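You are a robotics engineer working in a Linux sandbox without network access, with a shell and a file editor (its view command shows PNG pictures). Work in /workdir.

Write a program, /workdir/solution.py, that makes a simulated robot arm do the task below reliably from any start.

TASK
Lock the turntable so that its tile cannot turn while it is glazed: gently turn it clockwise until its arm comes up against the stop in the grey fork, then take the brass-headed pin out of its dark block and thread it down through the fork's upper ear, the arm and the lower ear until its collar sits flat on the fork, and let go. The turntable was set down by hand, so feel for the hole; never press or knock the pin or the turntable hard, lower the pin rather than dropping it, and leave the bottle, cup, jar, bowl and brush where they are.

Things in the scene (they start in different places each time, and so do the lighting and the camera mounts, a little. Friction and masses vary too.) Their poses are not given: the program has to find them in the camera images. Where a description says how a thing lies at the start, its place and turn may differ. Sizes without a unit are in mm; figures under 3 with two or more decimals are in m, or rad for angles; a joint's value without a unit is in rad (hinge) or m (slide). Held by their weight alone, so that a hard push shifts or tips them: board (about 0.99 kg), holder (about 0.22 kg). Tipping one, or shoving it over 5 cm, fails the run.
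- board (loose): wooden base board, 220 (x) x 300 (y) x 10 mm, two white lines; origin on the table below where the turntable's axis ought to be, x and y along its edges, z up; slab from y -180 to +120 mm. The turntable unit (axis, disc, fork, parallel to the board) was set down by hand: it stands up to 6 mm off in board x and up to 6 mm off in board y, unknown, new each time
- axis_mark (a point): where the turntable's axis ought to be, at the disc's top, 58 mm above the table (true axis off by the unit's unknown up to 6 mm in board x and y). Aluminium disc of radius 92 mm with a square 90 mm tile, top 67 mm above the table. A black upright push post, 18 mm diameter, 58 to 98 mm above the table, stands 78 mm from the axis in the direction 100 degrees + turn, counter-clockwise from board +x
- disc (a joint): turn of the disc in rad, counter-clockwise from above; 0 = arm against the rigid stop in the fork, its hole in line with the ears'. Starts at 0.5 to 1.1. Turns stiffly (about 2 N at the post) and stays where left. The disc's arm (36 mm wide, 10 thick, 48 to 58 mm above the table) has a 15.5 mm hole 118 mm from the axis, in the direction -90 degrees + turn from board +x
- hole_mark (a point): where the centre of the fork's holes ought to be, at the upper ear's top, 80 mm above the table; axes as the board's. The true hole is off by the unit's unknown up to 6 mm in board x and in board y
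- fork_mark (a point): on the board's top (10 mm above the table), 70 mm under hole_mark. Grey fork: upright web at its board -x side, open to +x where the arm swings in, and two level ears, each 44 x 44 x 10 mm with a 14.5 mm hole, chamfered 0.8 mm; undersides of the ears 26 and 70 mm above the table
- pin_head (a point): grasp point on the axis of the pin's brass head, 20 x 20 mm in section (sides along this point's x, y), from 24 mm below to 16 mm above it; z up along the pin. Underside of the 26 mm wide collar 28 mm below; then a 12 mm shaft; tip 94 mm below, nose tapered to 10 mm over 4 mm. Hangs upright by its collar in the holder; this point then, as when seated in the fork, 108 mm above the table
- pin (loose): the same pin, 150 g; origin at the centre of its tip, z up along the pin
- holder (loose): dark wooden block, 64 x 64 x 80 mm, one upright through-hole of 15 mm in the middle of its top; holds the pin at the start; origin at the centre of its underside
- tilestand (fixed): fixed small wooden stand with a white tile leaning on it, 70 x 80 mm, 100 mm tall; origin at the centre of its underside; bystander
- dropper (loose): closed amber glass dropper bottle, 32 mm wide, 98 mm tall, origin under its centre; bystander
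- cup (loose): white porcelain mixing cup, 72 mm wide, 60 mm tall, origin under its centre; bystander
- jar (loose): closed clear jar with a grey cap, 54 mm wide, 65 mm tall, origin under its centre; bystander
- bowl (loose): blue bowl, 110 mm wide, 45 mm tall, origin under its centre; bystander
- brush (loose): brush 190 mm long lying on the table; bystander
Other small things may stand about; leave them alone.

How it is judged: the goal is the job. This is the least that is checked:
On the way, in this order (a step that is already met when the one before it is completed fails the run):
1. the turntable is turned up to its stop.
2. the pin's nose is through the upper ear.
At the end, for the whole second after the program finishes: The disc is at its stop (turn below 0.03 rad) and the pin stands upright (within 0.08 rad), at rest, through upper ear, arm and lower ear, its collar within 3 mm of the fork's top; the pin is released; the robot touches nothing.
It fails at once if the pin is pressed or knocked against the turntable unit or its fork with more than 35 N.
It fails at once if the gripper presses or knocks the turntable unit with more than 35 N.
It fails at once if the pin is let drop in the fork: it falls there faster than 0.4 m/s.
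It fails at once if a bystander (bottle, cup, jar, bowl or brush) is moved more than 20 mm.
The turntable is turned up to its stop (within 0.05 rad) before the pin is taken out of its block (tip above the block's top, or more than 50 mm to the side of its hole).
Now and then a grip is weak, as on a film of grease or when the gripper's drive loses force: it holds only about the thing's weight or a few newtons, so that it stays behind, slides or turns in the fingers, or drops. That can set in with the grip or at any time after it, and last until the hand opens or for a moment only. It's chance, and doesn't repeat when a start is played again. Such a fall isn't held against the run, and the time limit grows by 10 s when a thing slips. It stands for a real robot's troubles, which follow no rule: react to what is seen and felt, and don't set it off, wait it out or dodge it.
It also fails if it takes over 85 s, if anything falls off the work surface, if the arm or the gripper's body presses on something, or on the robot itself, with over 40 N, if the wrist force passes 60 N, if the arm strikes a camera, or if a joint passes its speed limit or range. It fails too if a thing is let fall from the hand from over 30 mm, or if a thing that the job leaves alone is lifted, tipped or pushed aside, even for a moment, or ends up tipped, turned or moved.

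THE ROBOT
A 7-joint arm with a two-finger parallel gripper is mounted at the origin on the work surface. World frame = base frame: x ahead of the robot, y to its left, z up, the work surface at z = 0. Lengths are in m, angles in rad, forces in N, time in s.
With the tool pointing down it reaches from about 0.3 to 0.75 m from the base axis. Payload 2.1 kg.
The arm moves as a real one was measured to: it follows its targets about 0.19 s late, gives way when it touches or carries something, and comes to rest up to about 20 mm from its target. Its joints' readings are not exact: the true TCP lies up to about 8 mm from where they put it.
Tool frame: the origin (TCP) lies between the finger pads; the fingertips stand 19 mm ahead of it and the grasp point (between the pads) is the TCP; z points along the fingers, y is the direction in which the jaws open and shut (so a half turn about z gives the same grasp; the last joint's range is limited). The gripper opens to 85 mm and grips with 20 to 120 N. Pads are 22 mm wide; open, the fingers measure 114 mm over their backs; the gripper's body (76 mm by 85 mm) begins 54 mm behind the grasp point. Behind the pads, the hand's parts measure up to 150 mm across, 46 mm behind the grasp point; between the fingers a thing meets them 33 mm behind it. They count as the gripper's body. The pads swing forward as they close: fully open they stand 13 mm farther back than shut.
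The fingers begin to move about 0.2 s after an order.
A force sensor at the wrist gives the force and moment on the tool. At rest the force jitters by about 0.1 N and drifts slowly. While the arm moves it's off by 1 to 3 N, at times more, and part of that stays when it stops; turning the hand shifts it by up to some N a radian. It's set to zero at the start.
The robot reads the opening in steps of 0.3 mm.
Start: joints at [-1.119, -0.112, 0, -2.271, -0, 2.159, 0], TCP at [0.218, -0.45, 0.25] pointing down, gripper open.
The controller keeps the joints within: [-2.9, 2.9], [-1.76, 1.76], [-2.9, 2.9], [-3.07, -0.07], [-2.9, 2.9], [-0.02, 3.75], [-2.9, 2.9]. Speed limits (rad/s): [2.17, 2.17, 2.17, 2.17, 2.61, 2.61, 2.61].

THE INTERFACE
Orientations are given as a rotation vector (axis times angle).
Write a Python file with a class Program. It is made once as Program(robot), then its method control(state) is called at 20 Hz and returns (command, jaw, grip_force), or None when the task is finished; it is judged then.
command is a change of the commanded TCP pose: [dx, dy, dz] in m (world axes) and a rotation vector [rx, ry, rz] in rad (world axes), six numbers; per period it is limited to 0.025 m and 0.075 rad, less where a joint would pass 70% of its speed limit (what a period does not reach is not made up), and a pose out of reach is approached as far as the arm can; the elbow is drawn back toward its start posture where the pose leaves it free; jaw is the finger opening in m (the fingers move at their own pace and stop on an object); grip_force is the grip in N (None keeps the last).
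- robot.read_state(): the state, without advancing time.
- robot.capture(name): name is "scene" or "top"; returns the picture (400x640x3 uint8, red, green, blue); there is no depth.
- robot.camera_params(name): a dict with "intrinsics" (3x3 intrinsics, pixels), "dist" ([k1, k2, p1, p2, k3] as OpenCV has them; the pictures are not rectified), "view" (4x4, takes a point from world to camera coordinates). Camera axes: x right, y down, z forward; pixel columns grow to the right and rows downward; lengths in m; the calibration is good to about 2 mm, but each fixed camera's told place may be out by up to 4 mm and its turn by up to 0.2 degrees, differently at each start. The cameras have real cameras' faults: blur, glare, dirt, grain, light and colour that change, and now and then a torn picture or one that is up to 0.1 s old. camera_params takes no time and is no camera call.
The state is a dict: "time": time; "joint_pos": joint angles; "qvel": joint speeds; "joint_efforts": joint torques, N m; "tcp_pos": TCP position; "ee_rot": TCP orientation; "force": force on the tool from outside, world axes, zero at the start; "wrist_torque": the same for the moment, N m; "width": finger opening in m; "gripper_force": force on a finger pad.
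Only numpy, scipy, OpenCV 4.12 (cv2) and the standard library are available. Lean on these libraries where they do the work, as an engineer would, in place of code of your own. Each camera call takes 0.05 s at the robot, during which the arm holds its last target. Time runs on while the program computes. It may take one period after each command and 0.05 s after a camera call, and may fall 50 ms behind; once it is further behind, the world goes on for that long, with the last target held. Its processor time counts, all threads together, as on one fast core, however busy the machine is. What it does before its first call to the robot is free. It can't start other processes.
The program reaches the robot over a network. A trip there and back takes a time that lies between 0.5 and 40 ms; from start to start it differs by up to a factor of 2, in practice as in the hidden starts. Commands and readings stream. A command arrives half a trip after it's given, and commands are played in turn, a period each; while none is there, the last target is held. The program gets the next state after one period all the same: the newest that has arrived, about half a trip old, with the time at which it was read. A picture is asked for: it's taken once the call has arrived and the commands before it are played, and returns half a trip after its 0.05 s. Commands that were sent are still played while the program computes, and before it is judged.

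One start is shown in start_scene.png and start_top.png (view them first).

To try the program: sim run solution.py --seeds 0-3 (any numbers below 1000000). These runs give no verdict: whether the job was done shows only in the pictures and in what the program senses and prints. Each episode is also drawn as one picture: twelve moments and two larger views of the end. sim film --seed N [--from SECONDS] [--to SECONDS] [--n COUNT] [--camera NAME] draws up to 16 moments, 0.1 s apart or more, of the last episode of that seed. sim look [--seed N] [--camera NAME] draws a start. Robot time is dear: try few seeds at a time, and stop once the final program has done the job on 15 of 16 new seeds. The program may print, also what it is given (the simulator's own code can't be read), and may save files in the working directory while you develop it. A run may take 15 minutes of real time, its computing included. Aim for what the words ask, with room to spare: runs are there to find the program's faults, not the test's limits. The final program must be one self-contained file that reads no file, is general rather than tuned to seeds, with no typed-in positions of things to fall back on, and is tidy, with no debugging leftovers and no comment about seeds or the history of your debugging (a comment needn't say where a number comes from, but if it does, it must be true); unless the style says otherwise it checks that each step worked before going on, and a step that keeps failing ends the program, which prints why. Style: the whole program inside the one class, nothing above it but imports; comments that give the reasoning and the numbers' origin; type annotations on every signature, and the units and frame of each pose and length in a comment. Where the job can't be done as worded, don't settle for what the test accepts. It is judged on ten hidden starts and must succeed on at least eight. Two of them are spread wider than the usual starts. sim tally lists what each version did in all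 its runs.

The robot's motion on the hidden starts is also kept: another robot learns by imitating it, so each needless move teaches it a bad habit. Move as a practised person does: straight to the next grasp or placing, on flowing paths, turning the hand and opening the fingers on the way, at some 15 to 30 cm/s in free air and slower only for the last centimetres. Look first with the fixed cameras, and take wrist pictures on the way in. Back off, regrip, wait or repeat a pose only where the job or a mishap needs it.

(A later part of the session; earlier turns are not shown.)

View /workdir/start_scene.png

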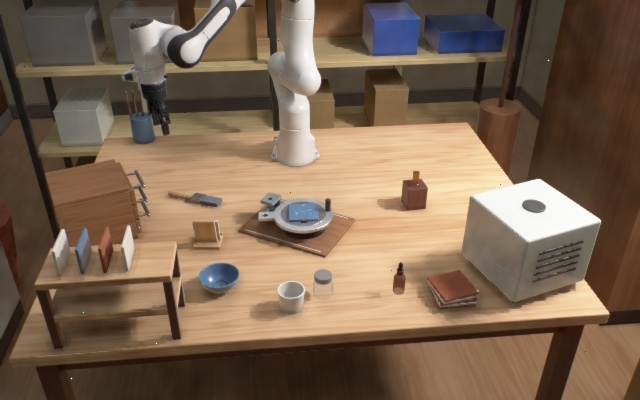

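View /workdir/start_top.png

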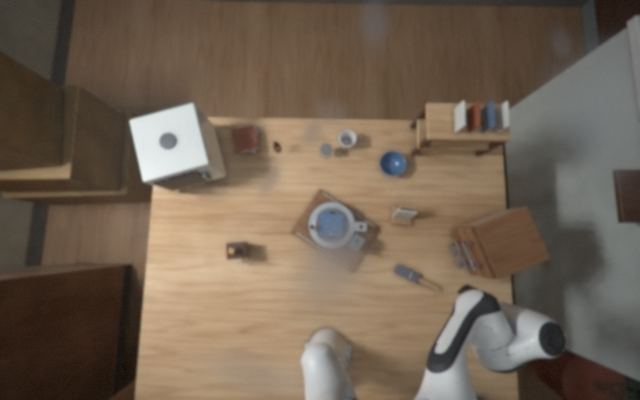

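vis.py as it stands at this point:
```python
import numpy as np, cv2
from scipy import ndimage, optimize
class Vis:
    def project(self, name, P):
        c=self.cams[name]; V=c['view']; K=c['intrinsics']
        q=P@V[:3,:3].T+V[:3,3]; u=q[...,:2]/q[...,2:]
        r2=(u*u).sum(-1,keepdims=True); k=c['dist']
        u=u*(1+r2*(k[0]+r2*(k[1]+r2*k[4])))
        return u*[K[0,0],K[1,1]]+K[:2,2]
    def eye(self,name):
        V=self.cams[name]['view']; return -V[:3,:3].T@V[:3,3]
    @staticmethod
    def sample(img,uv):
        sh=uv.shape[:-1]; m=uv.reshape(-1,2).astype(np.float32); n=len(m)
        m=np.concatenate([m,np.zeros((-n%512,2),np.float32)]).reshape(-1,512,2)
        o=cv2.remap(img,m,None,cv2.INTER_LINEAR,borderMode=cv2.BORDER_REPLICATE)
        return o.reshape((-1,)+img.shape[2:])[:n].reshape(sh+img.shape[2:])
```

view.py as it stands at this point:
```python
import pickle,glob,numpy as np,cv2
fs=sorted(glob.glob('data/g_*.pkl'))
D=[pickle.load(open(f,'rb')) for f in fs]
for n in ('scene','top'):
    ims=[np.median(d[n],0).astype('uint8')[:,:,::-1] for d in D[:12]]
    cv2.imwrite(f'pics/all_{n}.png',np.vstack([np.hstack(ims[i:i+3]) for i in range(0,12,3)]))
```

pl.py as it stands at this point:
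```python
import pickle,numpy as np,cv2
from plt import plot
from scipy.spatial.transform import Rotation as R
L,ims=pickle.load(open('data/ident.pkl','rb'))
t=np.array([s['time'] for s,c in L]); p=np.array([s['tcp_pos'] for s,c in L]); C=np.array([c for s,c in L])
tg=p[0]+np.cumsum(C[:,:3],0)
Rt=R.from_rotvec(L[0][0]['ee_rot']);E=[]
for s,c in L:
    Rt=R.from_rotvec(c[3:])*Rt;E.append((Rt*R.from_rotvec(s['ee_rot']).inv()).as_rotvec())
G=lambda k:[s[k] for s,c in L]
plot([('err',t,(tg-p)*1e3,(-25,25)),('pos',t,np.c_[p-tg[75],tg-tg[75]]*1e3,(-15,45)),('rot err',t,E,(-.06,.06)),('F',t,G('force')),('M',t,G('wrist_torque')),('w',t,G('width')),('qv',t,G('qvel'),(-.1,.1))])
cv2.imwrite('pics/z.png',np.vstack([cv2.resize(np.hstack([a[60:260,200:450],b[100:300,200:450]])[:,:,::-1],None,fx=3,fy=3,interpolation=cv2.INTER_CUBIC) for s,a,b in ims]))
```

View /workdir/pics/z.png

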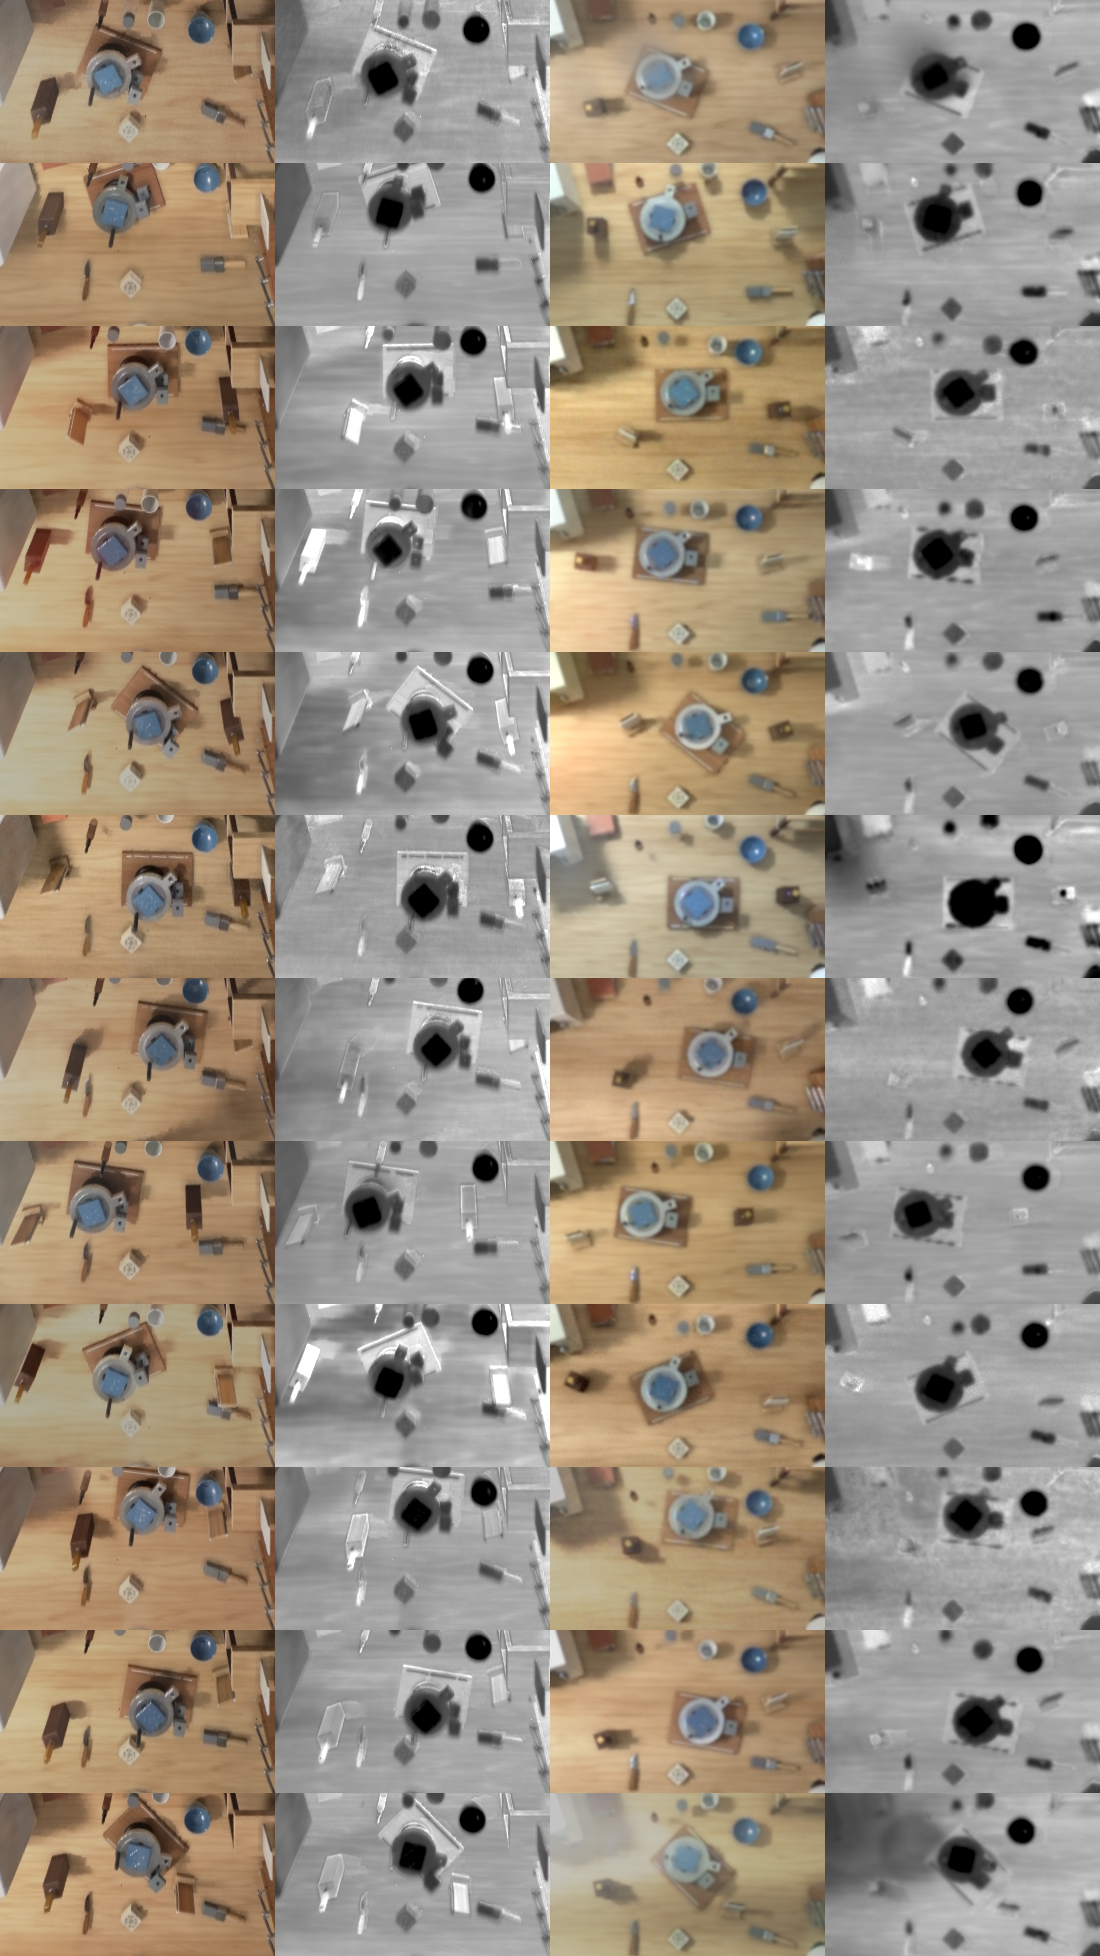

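```bash
cd /workdir; cat >> vis.py <<'E'
    @staticmethod
    def rz(a):
        c,s=np.cos(a),np.sin(a); return np.array([[c,-s,0],[s,c,0],[0,0,1.]])
    @staticmethod
    def box(x0,x1,y0,y1,z0,z1): return ('box',np.array([x0,y0,z0])*1e-3,np.array([x1,y1,z1])*1e-3)
    @staticmethod
    def rod(x,y,r,z0,z1): return ('rod',np.array([x-r,y-r,z0])*1e-3,np.array([x+r,y+r,z1])*1e-3)
    @staticmethod
    def outline(solid,eye,step):
        kind,lo,hi=solid; mid,half=(lo+hi)/2,(hi-lo)/2; lines=[]; P=[];T=[]
        if kind=='box':
            for a in range(3):
                b,c=(a+1)%3,(a+2)%3
                for sb in (-1,1):
                    for sc in (-1,1):
                        p=mid.copy(); p[b]+=sb*half[b]; p[c]+=sc*half[c]; lines.append((p,a))
        else:
            n=max(10,int(2*np.pi*half[0]/step)); t=np.arange(n)*2*np.pi/n
            for z in {lo[2],hi[2]}:
                P.append(np.c_[mid[0]+half[0]*np.cos(t),mid[1]+half[0]*np.sin(t),np.full(n,z)]); T.append(np.c_[-np.sin(t),np.cos(t),0*t])
            s=np.cross(eye-mid,[0,0,1.]); s*=half[0]/np.linalg.norm(s)
            lines+=[(mid+s,2),(mid-s,2)]
        for p,a in lines:
            n=int(2*half[a]/step); e=np.eye(3)[a]
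            P.append(p+np.outer((np.arange(n)-(n-1)/2)*step,e)); T.append(np.tile(e,(n,1)))
        return np.vstack(P),np.vstack(T)
    @staticmethod
    def hidden(solid,P,eye):
        kind,lo,hi=solid; d=eye-P; lo=lo+2e-4; hi=hi-2e-4
        if hi[2]<=lo[2]: return np.zeros(len(P),bool)
        d=np.where(np.abs(d)<1e-9,1e-9,d)
        a,b=(lo-P)/d,(hi-P)/d; near=np.minimum(a,b).max(1); far=np.maximum(a,b).min(1)
        if kind=='rod':
            o=P[:,:2]-(lo+hi)[:2]/2; A=(d[:,:2]**2).sum(1); B=(o*d[:,:2]).sum(1)
            root=np.sqrt(np.maximum(B*B-A*((o*o).sum(1)-((hi-lo)[0]/2)**2),0))
            near=np.maximum(near,(-B-root)/A); far=np.minimum(far,(-B+root)/A)
        return far>np.maximum(near,0)
    def edges(self,name,parts,frames,step=.004):
        eye=self.eye(name); out=[]
        for part,(Rm,o) in zip(parts,frames):
            e=(eye-o)@Rm; P,T=map(np.vstack,zip(*[self.outline(s,e,step) for s in part]))
            W=P@Rm.T+o; keep=np.ones(len(P),bool)
            for other,(R2,o2) in zip(parts,frames):
                L=(W-o2)@R2
                for s in other: keep&=~self.hidden(s,L,(eye-o2)@R2)
            out.append((P[keep],T[keep]))
        return out
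    def tensor(self,img):
        g=cv2.GaussianBlur(img,(0,0),.5); lum=cv2.blur(img.mean(2),(25,25))+10
        gx=cv2.Scharr(g,-1,1,0,scale=1/32); gy=cv2.Scharr(g,-1,0,1,scale=1/32)
        one=np.ones((1,3),np.float32)
        return cv2.merge([cv2.transform(a,one)/lum**2 for a in (gx*gx,gx*gy,gy*gy)])
    def place(self,name,edges,frames):
        P=np.vstack([p@R.T+o for (p,t),(R,o) in zip(edges,frames)]); T=np.vstack([t@R.T for (p,t),(R,o) in zip(edges,frames)])
        uv=self.project(name,P); t=self.project(name,P+1e-3*T)-uv
        return uv,t[:,::-1]*[1,-1]/np.linalg.norm(t,axis=1,keepdims=True)
    def strength(self,G,uv,n):
        g=self.sample(G,uv); a=g[...,0]*n[...,0]**2+2*g[...,1]*n[...,0]*n[...,1]+g[...,2]*n[...,1]**2
        return np.sqrt(np.maximum(a,0)),np.sqrt(np.maximum(g[...,0]+g[...,2]-a,0))
    def score(self,G,uv,n):
        a,b=self.strength(G,uv,n); return ((a-b)/(a+b+.05)).mean(-1)
    def fit(self,name,G,parts,frames,x,sigma,reaches=(3,2,1.5,1,1)):
        x0=x=np.array(x,float); sigma=np.array(sigma); off=np.arange(-5,6.)
        for i,reach in enumerate(reaches):
            if i in (0,2): E=self.edges(name,parts,frames(x))
            uv,n=self.place(name,E,frames(x))
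            a,b=self.strength(G,uv[:,None]+off[:,None]*n[:,None],n[:,None])
            l,m,r=a[:,:-2],a[:,1:-1],a[:,2:]
            d=off[1:-1]+np.clip(.5*(l-r)/np.minimum(l-2*m+r,-1e-6),-.5,.5)
            w=((m>=l)&(m>r))*np.maximum(m-b[:,1:-1],0)/(m+.08)*np.exp(-.5*(d/reach)**2)
            k=w.argmax(1); j=np.arange(len(k)); d,w=d[j,k],w[j,k]
            J=np.stack([((self.place(name,E,frames(x+e*1e-2))[0]-uv)*n).sum(1)*1e2 for e in np.diag(sigma)],1)
            x=x+sigma*np.linalg.solve(J.T@(J*w[:,None])+np.eye(len(x)),J.T@(w*d)-(x-x0)/sigma)
        return x,self.score(G,*self.place(name,E,frames(x)))
    def unit_model(s):
        board=[s.box(-110,110,-180,120,0,10)]
        fork=[s.box(-30,22,-140,-96,70,80),s.box(-30,22,-140,-96,26,36),s.rod(0,-118,7.25,80,80)]
        a=np.radians(100)
        disc=[s.rod(0,0,92,48,58),s.box(-45,45,-45,45,60,67),s.box(-18,18,-136,-85,48,58),s.rod(0,-118,7.75,58,58),s.rod(78*np.cos(a),78*np.sin(a),9,58,98)]
        return [board,fork,disc]
    def unit_frames(s,x):
        o=np.array([x[0],x[1],0]); R=s.rz(x[2])
        return [(R,o-R@[x[4],x[5],0]),(R,o),(s.rz(x[2]+x[3]),o)]
    def grid(s):
        X,Y=np.meshgrid(np.arange(.2,.85,.004),np.arange(-.6,.6,.004),indexing='ij'); return X,Y
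    def find_unit(s,ims,Gs):
        X,Y=s.grid(); tot=0
        r=np.hypot(*np.mgrid[-32:33,-32:33])*4
        ring=lambda a,b:(((r>=a)&(r<b))/((r>=a)&(r<b)).sum()).astype(np.float32)
        for n in ims:
            L=np.log(s.sample(ims[n],s.project(n,np.stack([X,Y,X*0+.058],-1)))+8); c=L[...,0]-L[...,2]
            tot=tot+np.minimum(cv2.filter2D(c,-1,ring(98,118)-ring(70,88)),cv2.filter2D(c,-1,ring(98,118)-ring(0,60)))
        k=np.argmax(tot); c=np.array([X.flat[k],Y.flat[k]])
        parts=s.unit_model(); cs={}
        for n in ims:
            cs[n],_=s.fit(n,Gs[n],[[s.rod(0,0,92,58,58)]],lambda x:[(np.eye(3),np.r_[x,0])],c,(.01,.01))
        A=np.arange(-np.pi,np.pi,.03); sc=np.zeros((2,len(A)))
        tops=[[[s.box(-110,110,-180,120,10,10)],[s.box(-30,22,-140,-96,80,80),parts[1][2]]],[[s.box(-45,45,-45,45,67,67)],[s.box(-18,18,-136,-92,58,58),parts[2][3]],[parts[2][4]]]]
        for n in ims:
            o=np.r_[cs[n],0]
            for i,group in enumerate(tops):
                for part in group:
                    P,T=map(np.vstack,zip(*[s.outline(q,s.eye(n),.006) for q in part]))
                    Rm=np.array([s.rz(a).T for a in A]); uv=s.project(n,P@Rm+o); t=s.project(n,(P+1e-3*T)@Rm+o)-uv
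                    sc[i]+=s.score(Gs[n],uv,t[...,::-1]*[1,-1]/np.linalg.norm(t,axis=-1,keepdims=True))
        ks=np.arange(10,45); tab=np.array([sc[0]+np.roll(sc[1],-k) for k in ks]); i,j=np.unravel_index(tab.argmax(),tab.shape)
        return {n:s.fit(n,Gs[n],parts,s.unit_frames,[*cs[n],A[j],ks[i]*.03,0,0],(.01,.01,.1,.1,.005,.005)) for n in ims}
    def holder_model(s): return [[s.box(-32,32,-32,32,0,80)],[s.box(-10,10,-10,10,84,124)]]
    def holder_frames(s,x):
        o=np.array([x[0],x[1],0]); return [(s.rz(x[2]),o),(s.rz(x[3]),o)]
    def find_holder(s,ims,Gs,unit):
        X,Y=s.grid(); tot=0; r=np.hypot(*np.mgrid[-18:19,-18:19])*4
        ring=lambda a,b:(((r>=a)&(r<b))/((r>=a)&(r<b)).sum()).astype(np.float32)
        maps=[]
        for n in ims:
            L=np.log(ims[n]+8); lum=L.mean(2)
            at=lambda im,z:s.sample(im,s.project(n,np.stack([X,Y,X*0+z],-1)))
            body=at(lum,.05); dark=cv2.medianBlur((body*40).astype(np.uint8),51)/40-cv2.filter2D(body,-1,ring(0,30))
            yel=cv2.GaussianBlur(at(L[...,1]-L[...,2],.112),(0,0),1.5); brass=yel-cv2.filter2D(yel,-1,ring(18,32))
            maps+=[np.clip(dark,0,.6),np.clip(brass,0,.2)]
        tot=(maps[0]+.03)*(maps[2]+.03)*(ndimage.maximum_filter(maps[1],5)+maps[3]+.05)
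        tot[np.hypot(X-unit['top'][0][0],Y-unit['top'][0][1])<.13]=0
        pk=np.flatnonzero((tot==ndimage.maximum_filter(tot,11))&(tot>0)); pk=pk[np.argsort(-tot.flat[pk])][:3]
        res=[]; parts=s.holder_model(); D=np.stack(np.meshgrid(*[np.arange(-.015,.016,.003)]*2,[0]),-1).reshape(-1,1,3)
        for k in pk:
            mid=(unit['top'][0][:2]+unit['scene'][0][:2])/2; tab=[]; A=np.arange(0,np.pi/2,.175)
            c={n:np.array([X.flat[k],Y.flat[k]])+unit[n][0][:2]-mid for n in ims}
            for a in A:
                t=0
                for n in ims:
                    fr=s.holder_frames([*c[n],a,a]); E=s.edges(n,parts,fr,.008); uv,nn=s.place(n,E,fr)
                    o=np.r_[c[n],.06]; t=t+s.score(Gs[n],uv+s.project(n,o+D)-s.project(n,o),nn)
                tab.append(t)
            i,j=np.unravel_index(np.argmax(tab),np.shape(tab))
            f={n:s.fit(n,Gs[n],parts,s.holder_frames,[*(c[n]+D[j,0,:2]),A[i],A[i]],(.005,.005,.2,.2),(1.5,1,1,1)) for n in ims}
            res.append((tot.flat[k],f))
        return res
E
cat > t2.py <<'E'
import pickle,glob,numpy as np,cv2,time
cv2.setNumThreads(1)
from vis import Vis
np.set_printoptions(precision=3,suppress=True,linewidth=200)
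D=[pickle.load(open(f,'rb')) for f in sorted(glob.glob('data/g_*.pkl'))]
rows=[];RES=[]
def draw(v,n,im,parts,fr,c,w,h,k):
    uv,_=v.place(n,v.edges(n,parts,fr),fr); c=np.round(v.project(n,c)).astype(int)-[w//2,h//2]
    a=im[c[1]:c[1]+h,c[0]:c[0]+w,::-1]; a=cv2.resize((a*200/np.percentile(a,95)).clip(0,255).astype('uint8'),None,fx=k,fy=k,interpolation=cv2.INTER_CUBIC)
    for p in (uv-c+.5)*k-.5: cv2.circle(a,tuple(np.round(p).astype(int)),1,(0,255,0),-1)
    return a
for i,d in enumerate(D):
    v=Vis(); v.cams={n:d[n+'_p'] for n in ('scene','top')}
    t0=time.time()
    ims={n:np.median(d[n][:3],0).astype(np.float32) for n in v.cams}; Gs={n:v.tensor(ims[n]) for n in ims}
    t1=time.time();u=v.find_unit(ims,Gs);t2=time.time(); h=v.find_holder(ims,Gs,u);t3=time.time()
    print(i,u['scene'][0],u['scene'][0]-u['top'][0],'%.2f %.2f'%(u['scene'][1],u['top'][1]),np.diff([t0,t1,t2,t3]))
    for t,f in h: print('     %.4f'%t,f['scene'][0],f['scene'][0]-f['top'][0],'%.2f %.2f'%(f['scene'][1],f['top'][1]))
    f=h[0][1]; RES.append((u,f))
    rows.append(np.hstack([draw(v,'scene',ims['scene'],v.unit_model(),v.unit_frames(u['scene'][0]),np.r_[u['scene'][0][:2],.04]-[0,.03,0],120,64,5),draw(v,'scene',ims['scene'],v.holder_model(),v.holder_frames(f['scene'][0]),np.r_[f['scene'][0][:2],.06],40,64,5)]))
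pickle.dump(RES,open('data/res.pkl','wb'))
cv2.imwrite('pics/z.png',np.vstack([np.hstack(rows[i:i+2]) for i in range(0,12,2)]))
E
OMP_NUM_THREADS=1 python3 t2.py
```

View /workdir/pics/z.png

```text
0 [ 0.528  0.077 -0.528  0.378  0.005  0.005] [ 0.006  0.001  0.01  -0.057  0.003  0.008] 0.15 0.14 [0.165 0.148 0.148]
     0.0773 [0.403 0.386 0.252 0.111] [-0.018  0.006  0.007  0.106] 0.44 0.35
     0.0259 [ 0.726 -0.246  0.962  1.096] [ 0.007 -0.003 -0.008 -0.05 ] 0.04 0.12
     0.0231 [ 0.819 -0.357  0.197  0.126] [0.013 0.001 0.173 0.03 ] 0.25 0.07
1 [ 0.641  0.096  0.31   1.    -0.     0.001] [ 0.009 -0.007 -0.004  0.001 -0.007  0.002] 0.43 0.42 [0.089 0.155 0.153]
     0.0389 [ 0.772 -0.27   0.619  0.535] [ 0.012 -0.01   0.098 -0.015] 0.02 0.15
     0.0335 [ 0.608  0.362  0.025 -0.26 ] [ 0.008 -0.006  0.043 -0.139] 0.42 0.25
     0.0173 [0.735 0.007 0.982 0.835] [ 0.005 -0.007  0.133  0.005] 0.01 0.10
2 [0.586 0.021 0.012 0.632 0.004 0.004] [-0.001  0.003  0.026 -0.003  0.003 -0.   ] 0.47 0.42 [0.082 0.2   0.202]
     0.1163 [ 0.519 -0.371  0.125 -0.086] [ 0.002  0.003  0.021 -0.086] 0.40 0.39
     0.0362 [ 0.635 -0.136  0.13   0.27 ] [ 0.002  0.008 -0.003  0.022] 0.19 -0.00
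     0.0287 [ 0.748 -0.233  1.199  1.166] [-0.01   0.004  0.113  0.068] 0.01 0.10
3 [ 0.597  0.104 -0.105  0.794 -0.001  0.001] [ 0.006 -0.002 -0.003  0.018  0.001 -0.002] 0.45 0.43 [0.084 0.189 0.197]
     0.1148 [0.566 0.416 1.453 1.22 ] [ 0.005 -0.001  0.016 -0.139] 0.53 0.37
     0.0459 [ 0.762 -0.236  0.484  0.489] [ 0.011  0.001 -0.21   0.052] 0.05 0.09
     0.0360 [ 0.637 -0.014 -0.11  -0.009] [ 0.003  0.002 -0.162  0.011] 0.07 0.14
4 [ 0.552 -0.04  -0.689  1.008 -0.002 -0.005] [-0.004 -0.002 -0.016  0.029 -0.01  -0.003] 0.46 0.39 [0.089 0.195 0.183]
     0.1303 [ 0.538 -0.382  0.323  0.385] [-0.001 -0.002 -0.02  -0.011] 0.39 0.37
     0.0350 [ 0.738 -0.261  1.204  1.059] [-0.01  -0.003  0.132  0.106] 0.01 0.16
     0.0241 [ 0.736 -0.262  1.211  1.266] [-0.005 -0.001 -0.209  0.136] 0.01 0.18
5 [ 0.498 -0.041 -0.028  0.757 -0.004  0.   ] [-0.    -0.004  0.003  0.005 -0.006  0.   ] 0.50 0.45 [0.088 0.17  0.178]
     0.1647 [ 0.535 -0.415  0.011 -0.179] [ 0.002 -0.005  0.022 -0.257] 0.35 0.33
     0.0321 [ 0.574 -0.183  1.049  0.966] [ 0.005  0.001  0.094 -0.137] 0.03 0.14
     0.0298 [ 0.724 -0.261  1.007  1.047] [-0.004 -0.004 -0.131 -0.172] 0.00 0.13
6 [ 0.554 -0.092 -0.137  0.902 -0.001  0.004] [ 0.006 -0.001  0.047 -0.039 -0.002  0.004] 0.47 0.37 [0.092 0.181 0.185]
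     0.1415 [0.452 0.264 1.335 1.32 ] [ 0.006 -0.001 -0.035 -0.173] 0.53 0.28
     0.0348 [ 0.763 -0.217  1.464  1.363] [ 0.005  0.001  0.025 -0.031] -0.01 0.12
     0.0341 [ 0.59  -0.235 -0.024  0.006] [ 0.002 -0.007 -0.079  0.015] 0.06 0.14
7 [ 0.557  0.186 -0.15   0.503 -0.001  0.006] [-0.003  0.005  0.014 -0.015 -0.002 -0.001] 0.51 0.45 [0.079 0.143 0.179]
     0.1342 [ 0.547 -0.224  0.029 -0.093] [-0.003  0.004 -0.088 -0.131] 0.48 0.44
     0.0332 [ 0.583  0.028 -0.156  0.084] [-0.002  0.008  0.061  0.102] 0.10 0.11
     0.0281 [ 0.72  -0.283  0.443  0.521] [-0.001  0.006 -0.231 -0.273] 0.05 0.09
8 [ 0.527  0.097  0.379  0.791  0.001 -0.   ] [ 0.014 -0.001  0.001  0.011 -0.005 -0.003] 0.46 0.44 [0.072 0.165 0.182]
     0.1469 [0.556 0.45  1.071 1.148] [ 0.013 -0.002 -0.055  0.004] 0.53 0.37
     0.0574 [ 0.633 -0.008  0.342  0.47 ] [0.015 0.005 0.06  0.1  ] 0.14 0.12
     0.0427 [ 0.739 -0.27   1.157  1.126] [ 0.02  -0.007  0.17   0.12 ] -0.01 0.14
9 [ 0.654 -0.013 -0.12   1.02   0.006  0.007] [-0.005  0.002  0.046 -0.047  0.002  0.001] 0.45 0.38 [0.089 0.173 0.184]
     0.1166 [0.536 0.232 0.13  0.231] [-0.004  0.002  0.003  0.033] 0.45 0.25
     0.0215 [ 0.713 -0.252  1.222  1.166] [-0.011  0.001 -0.1   -0.226] 0.07 0.10
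     0.0181 [ 0.796 -0.554  1.207  1.237] [-0.005  0.003 -0.099  0.051] 0.00 0.10
10 [ 0.495 -0.051 -0.168  0.924  0.002 -0.002] [ 0.008  0.004  0.019 -0.002 -0.003  0.002] 0.48 0.39 [0.063 0.159 0.158]
     0.1501 [0.422 0.34  0.372 0.66 ] [0.008 0.004 0.072 0.419] 0.45 0.35
     0.0464 [ 0.719 -0.257  1.205  1.153] [ 0.003 -0.001 -0.053 -0.08 ] 0.10 0.09
     0.0463 [ 0.752 -0.255  1.16   1.2  ] [ 0.011  0.001  0.04  -0.074] 0.00 0.16
11 [ 0.589  0.002 -0.797  0.553 -0.002  0.005] [ 0.001 -0.004 -0.002  0.006 -0.001 -0.003] 0.48 0.36 [0.082 0.164 0.168]
     0.0677 [0.475 0.339 0.236 0.19 ] [ 0.002 -0.003  0.066  0.204] 0.42 0.22
     0.0285 [ 0.711 -0.233  0.709  0.708] [ 0.    -0.005  0.02  -0.036] 0.00 0.12
     0.0221 [ 0.591 -0.109  1.224  1.136] [ 0.005  0.     0.188 -0.083] 0.02 0.05
12 [0.551 0.105 0.117 0.91  0.001 0.   ] [ 0.014 -0.003  0.005 -0.015  0.007  0.001] 0.45 0.39 [0.073 0.166 0.151]
     0.0226 [ 0.797 -0.274  0.794  0.573] [ 0.018 -0.007  0.035 -0.056] 0.06 0.15
     0.0180 [ 0.458  0.396 -0.027 -0.253] [ 0.016 -0.003 -0.011 -0.207] 0.40 0.22
     0.0162 [ 0.628 -0.008  0.117  0.053] [ 0.011 -0.002  0.101 -0.13 ] 0.10 0.04
13 [ 0.64   0.056  1.418  0.352 -0.006  0.005] [-0.01  -0.004  0.1   -0.225 -0.016  0.004] 0.09 0.11 [0.121 0.229 0.161]
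     0.0976 [ 0.454 -0.248  1.419  1.556] [ 0.003 -0.    -0.071  0.042] 0.49 0.29
     0.0364 [ 0.771 -0.24   1.092  1.111] [-0.013 -0.008  0.048 -0.105] 0.06 0.14
     0.0118 [ 0.795 -0.517  1.168  1.247] [-0.01  -0.003 -0.198  0.057] 0.00 0.09
```

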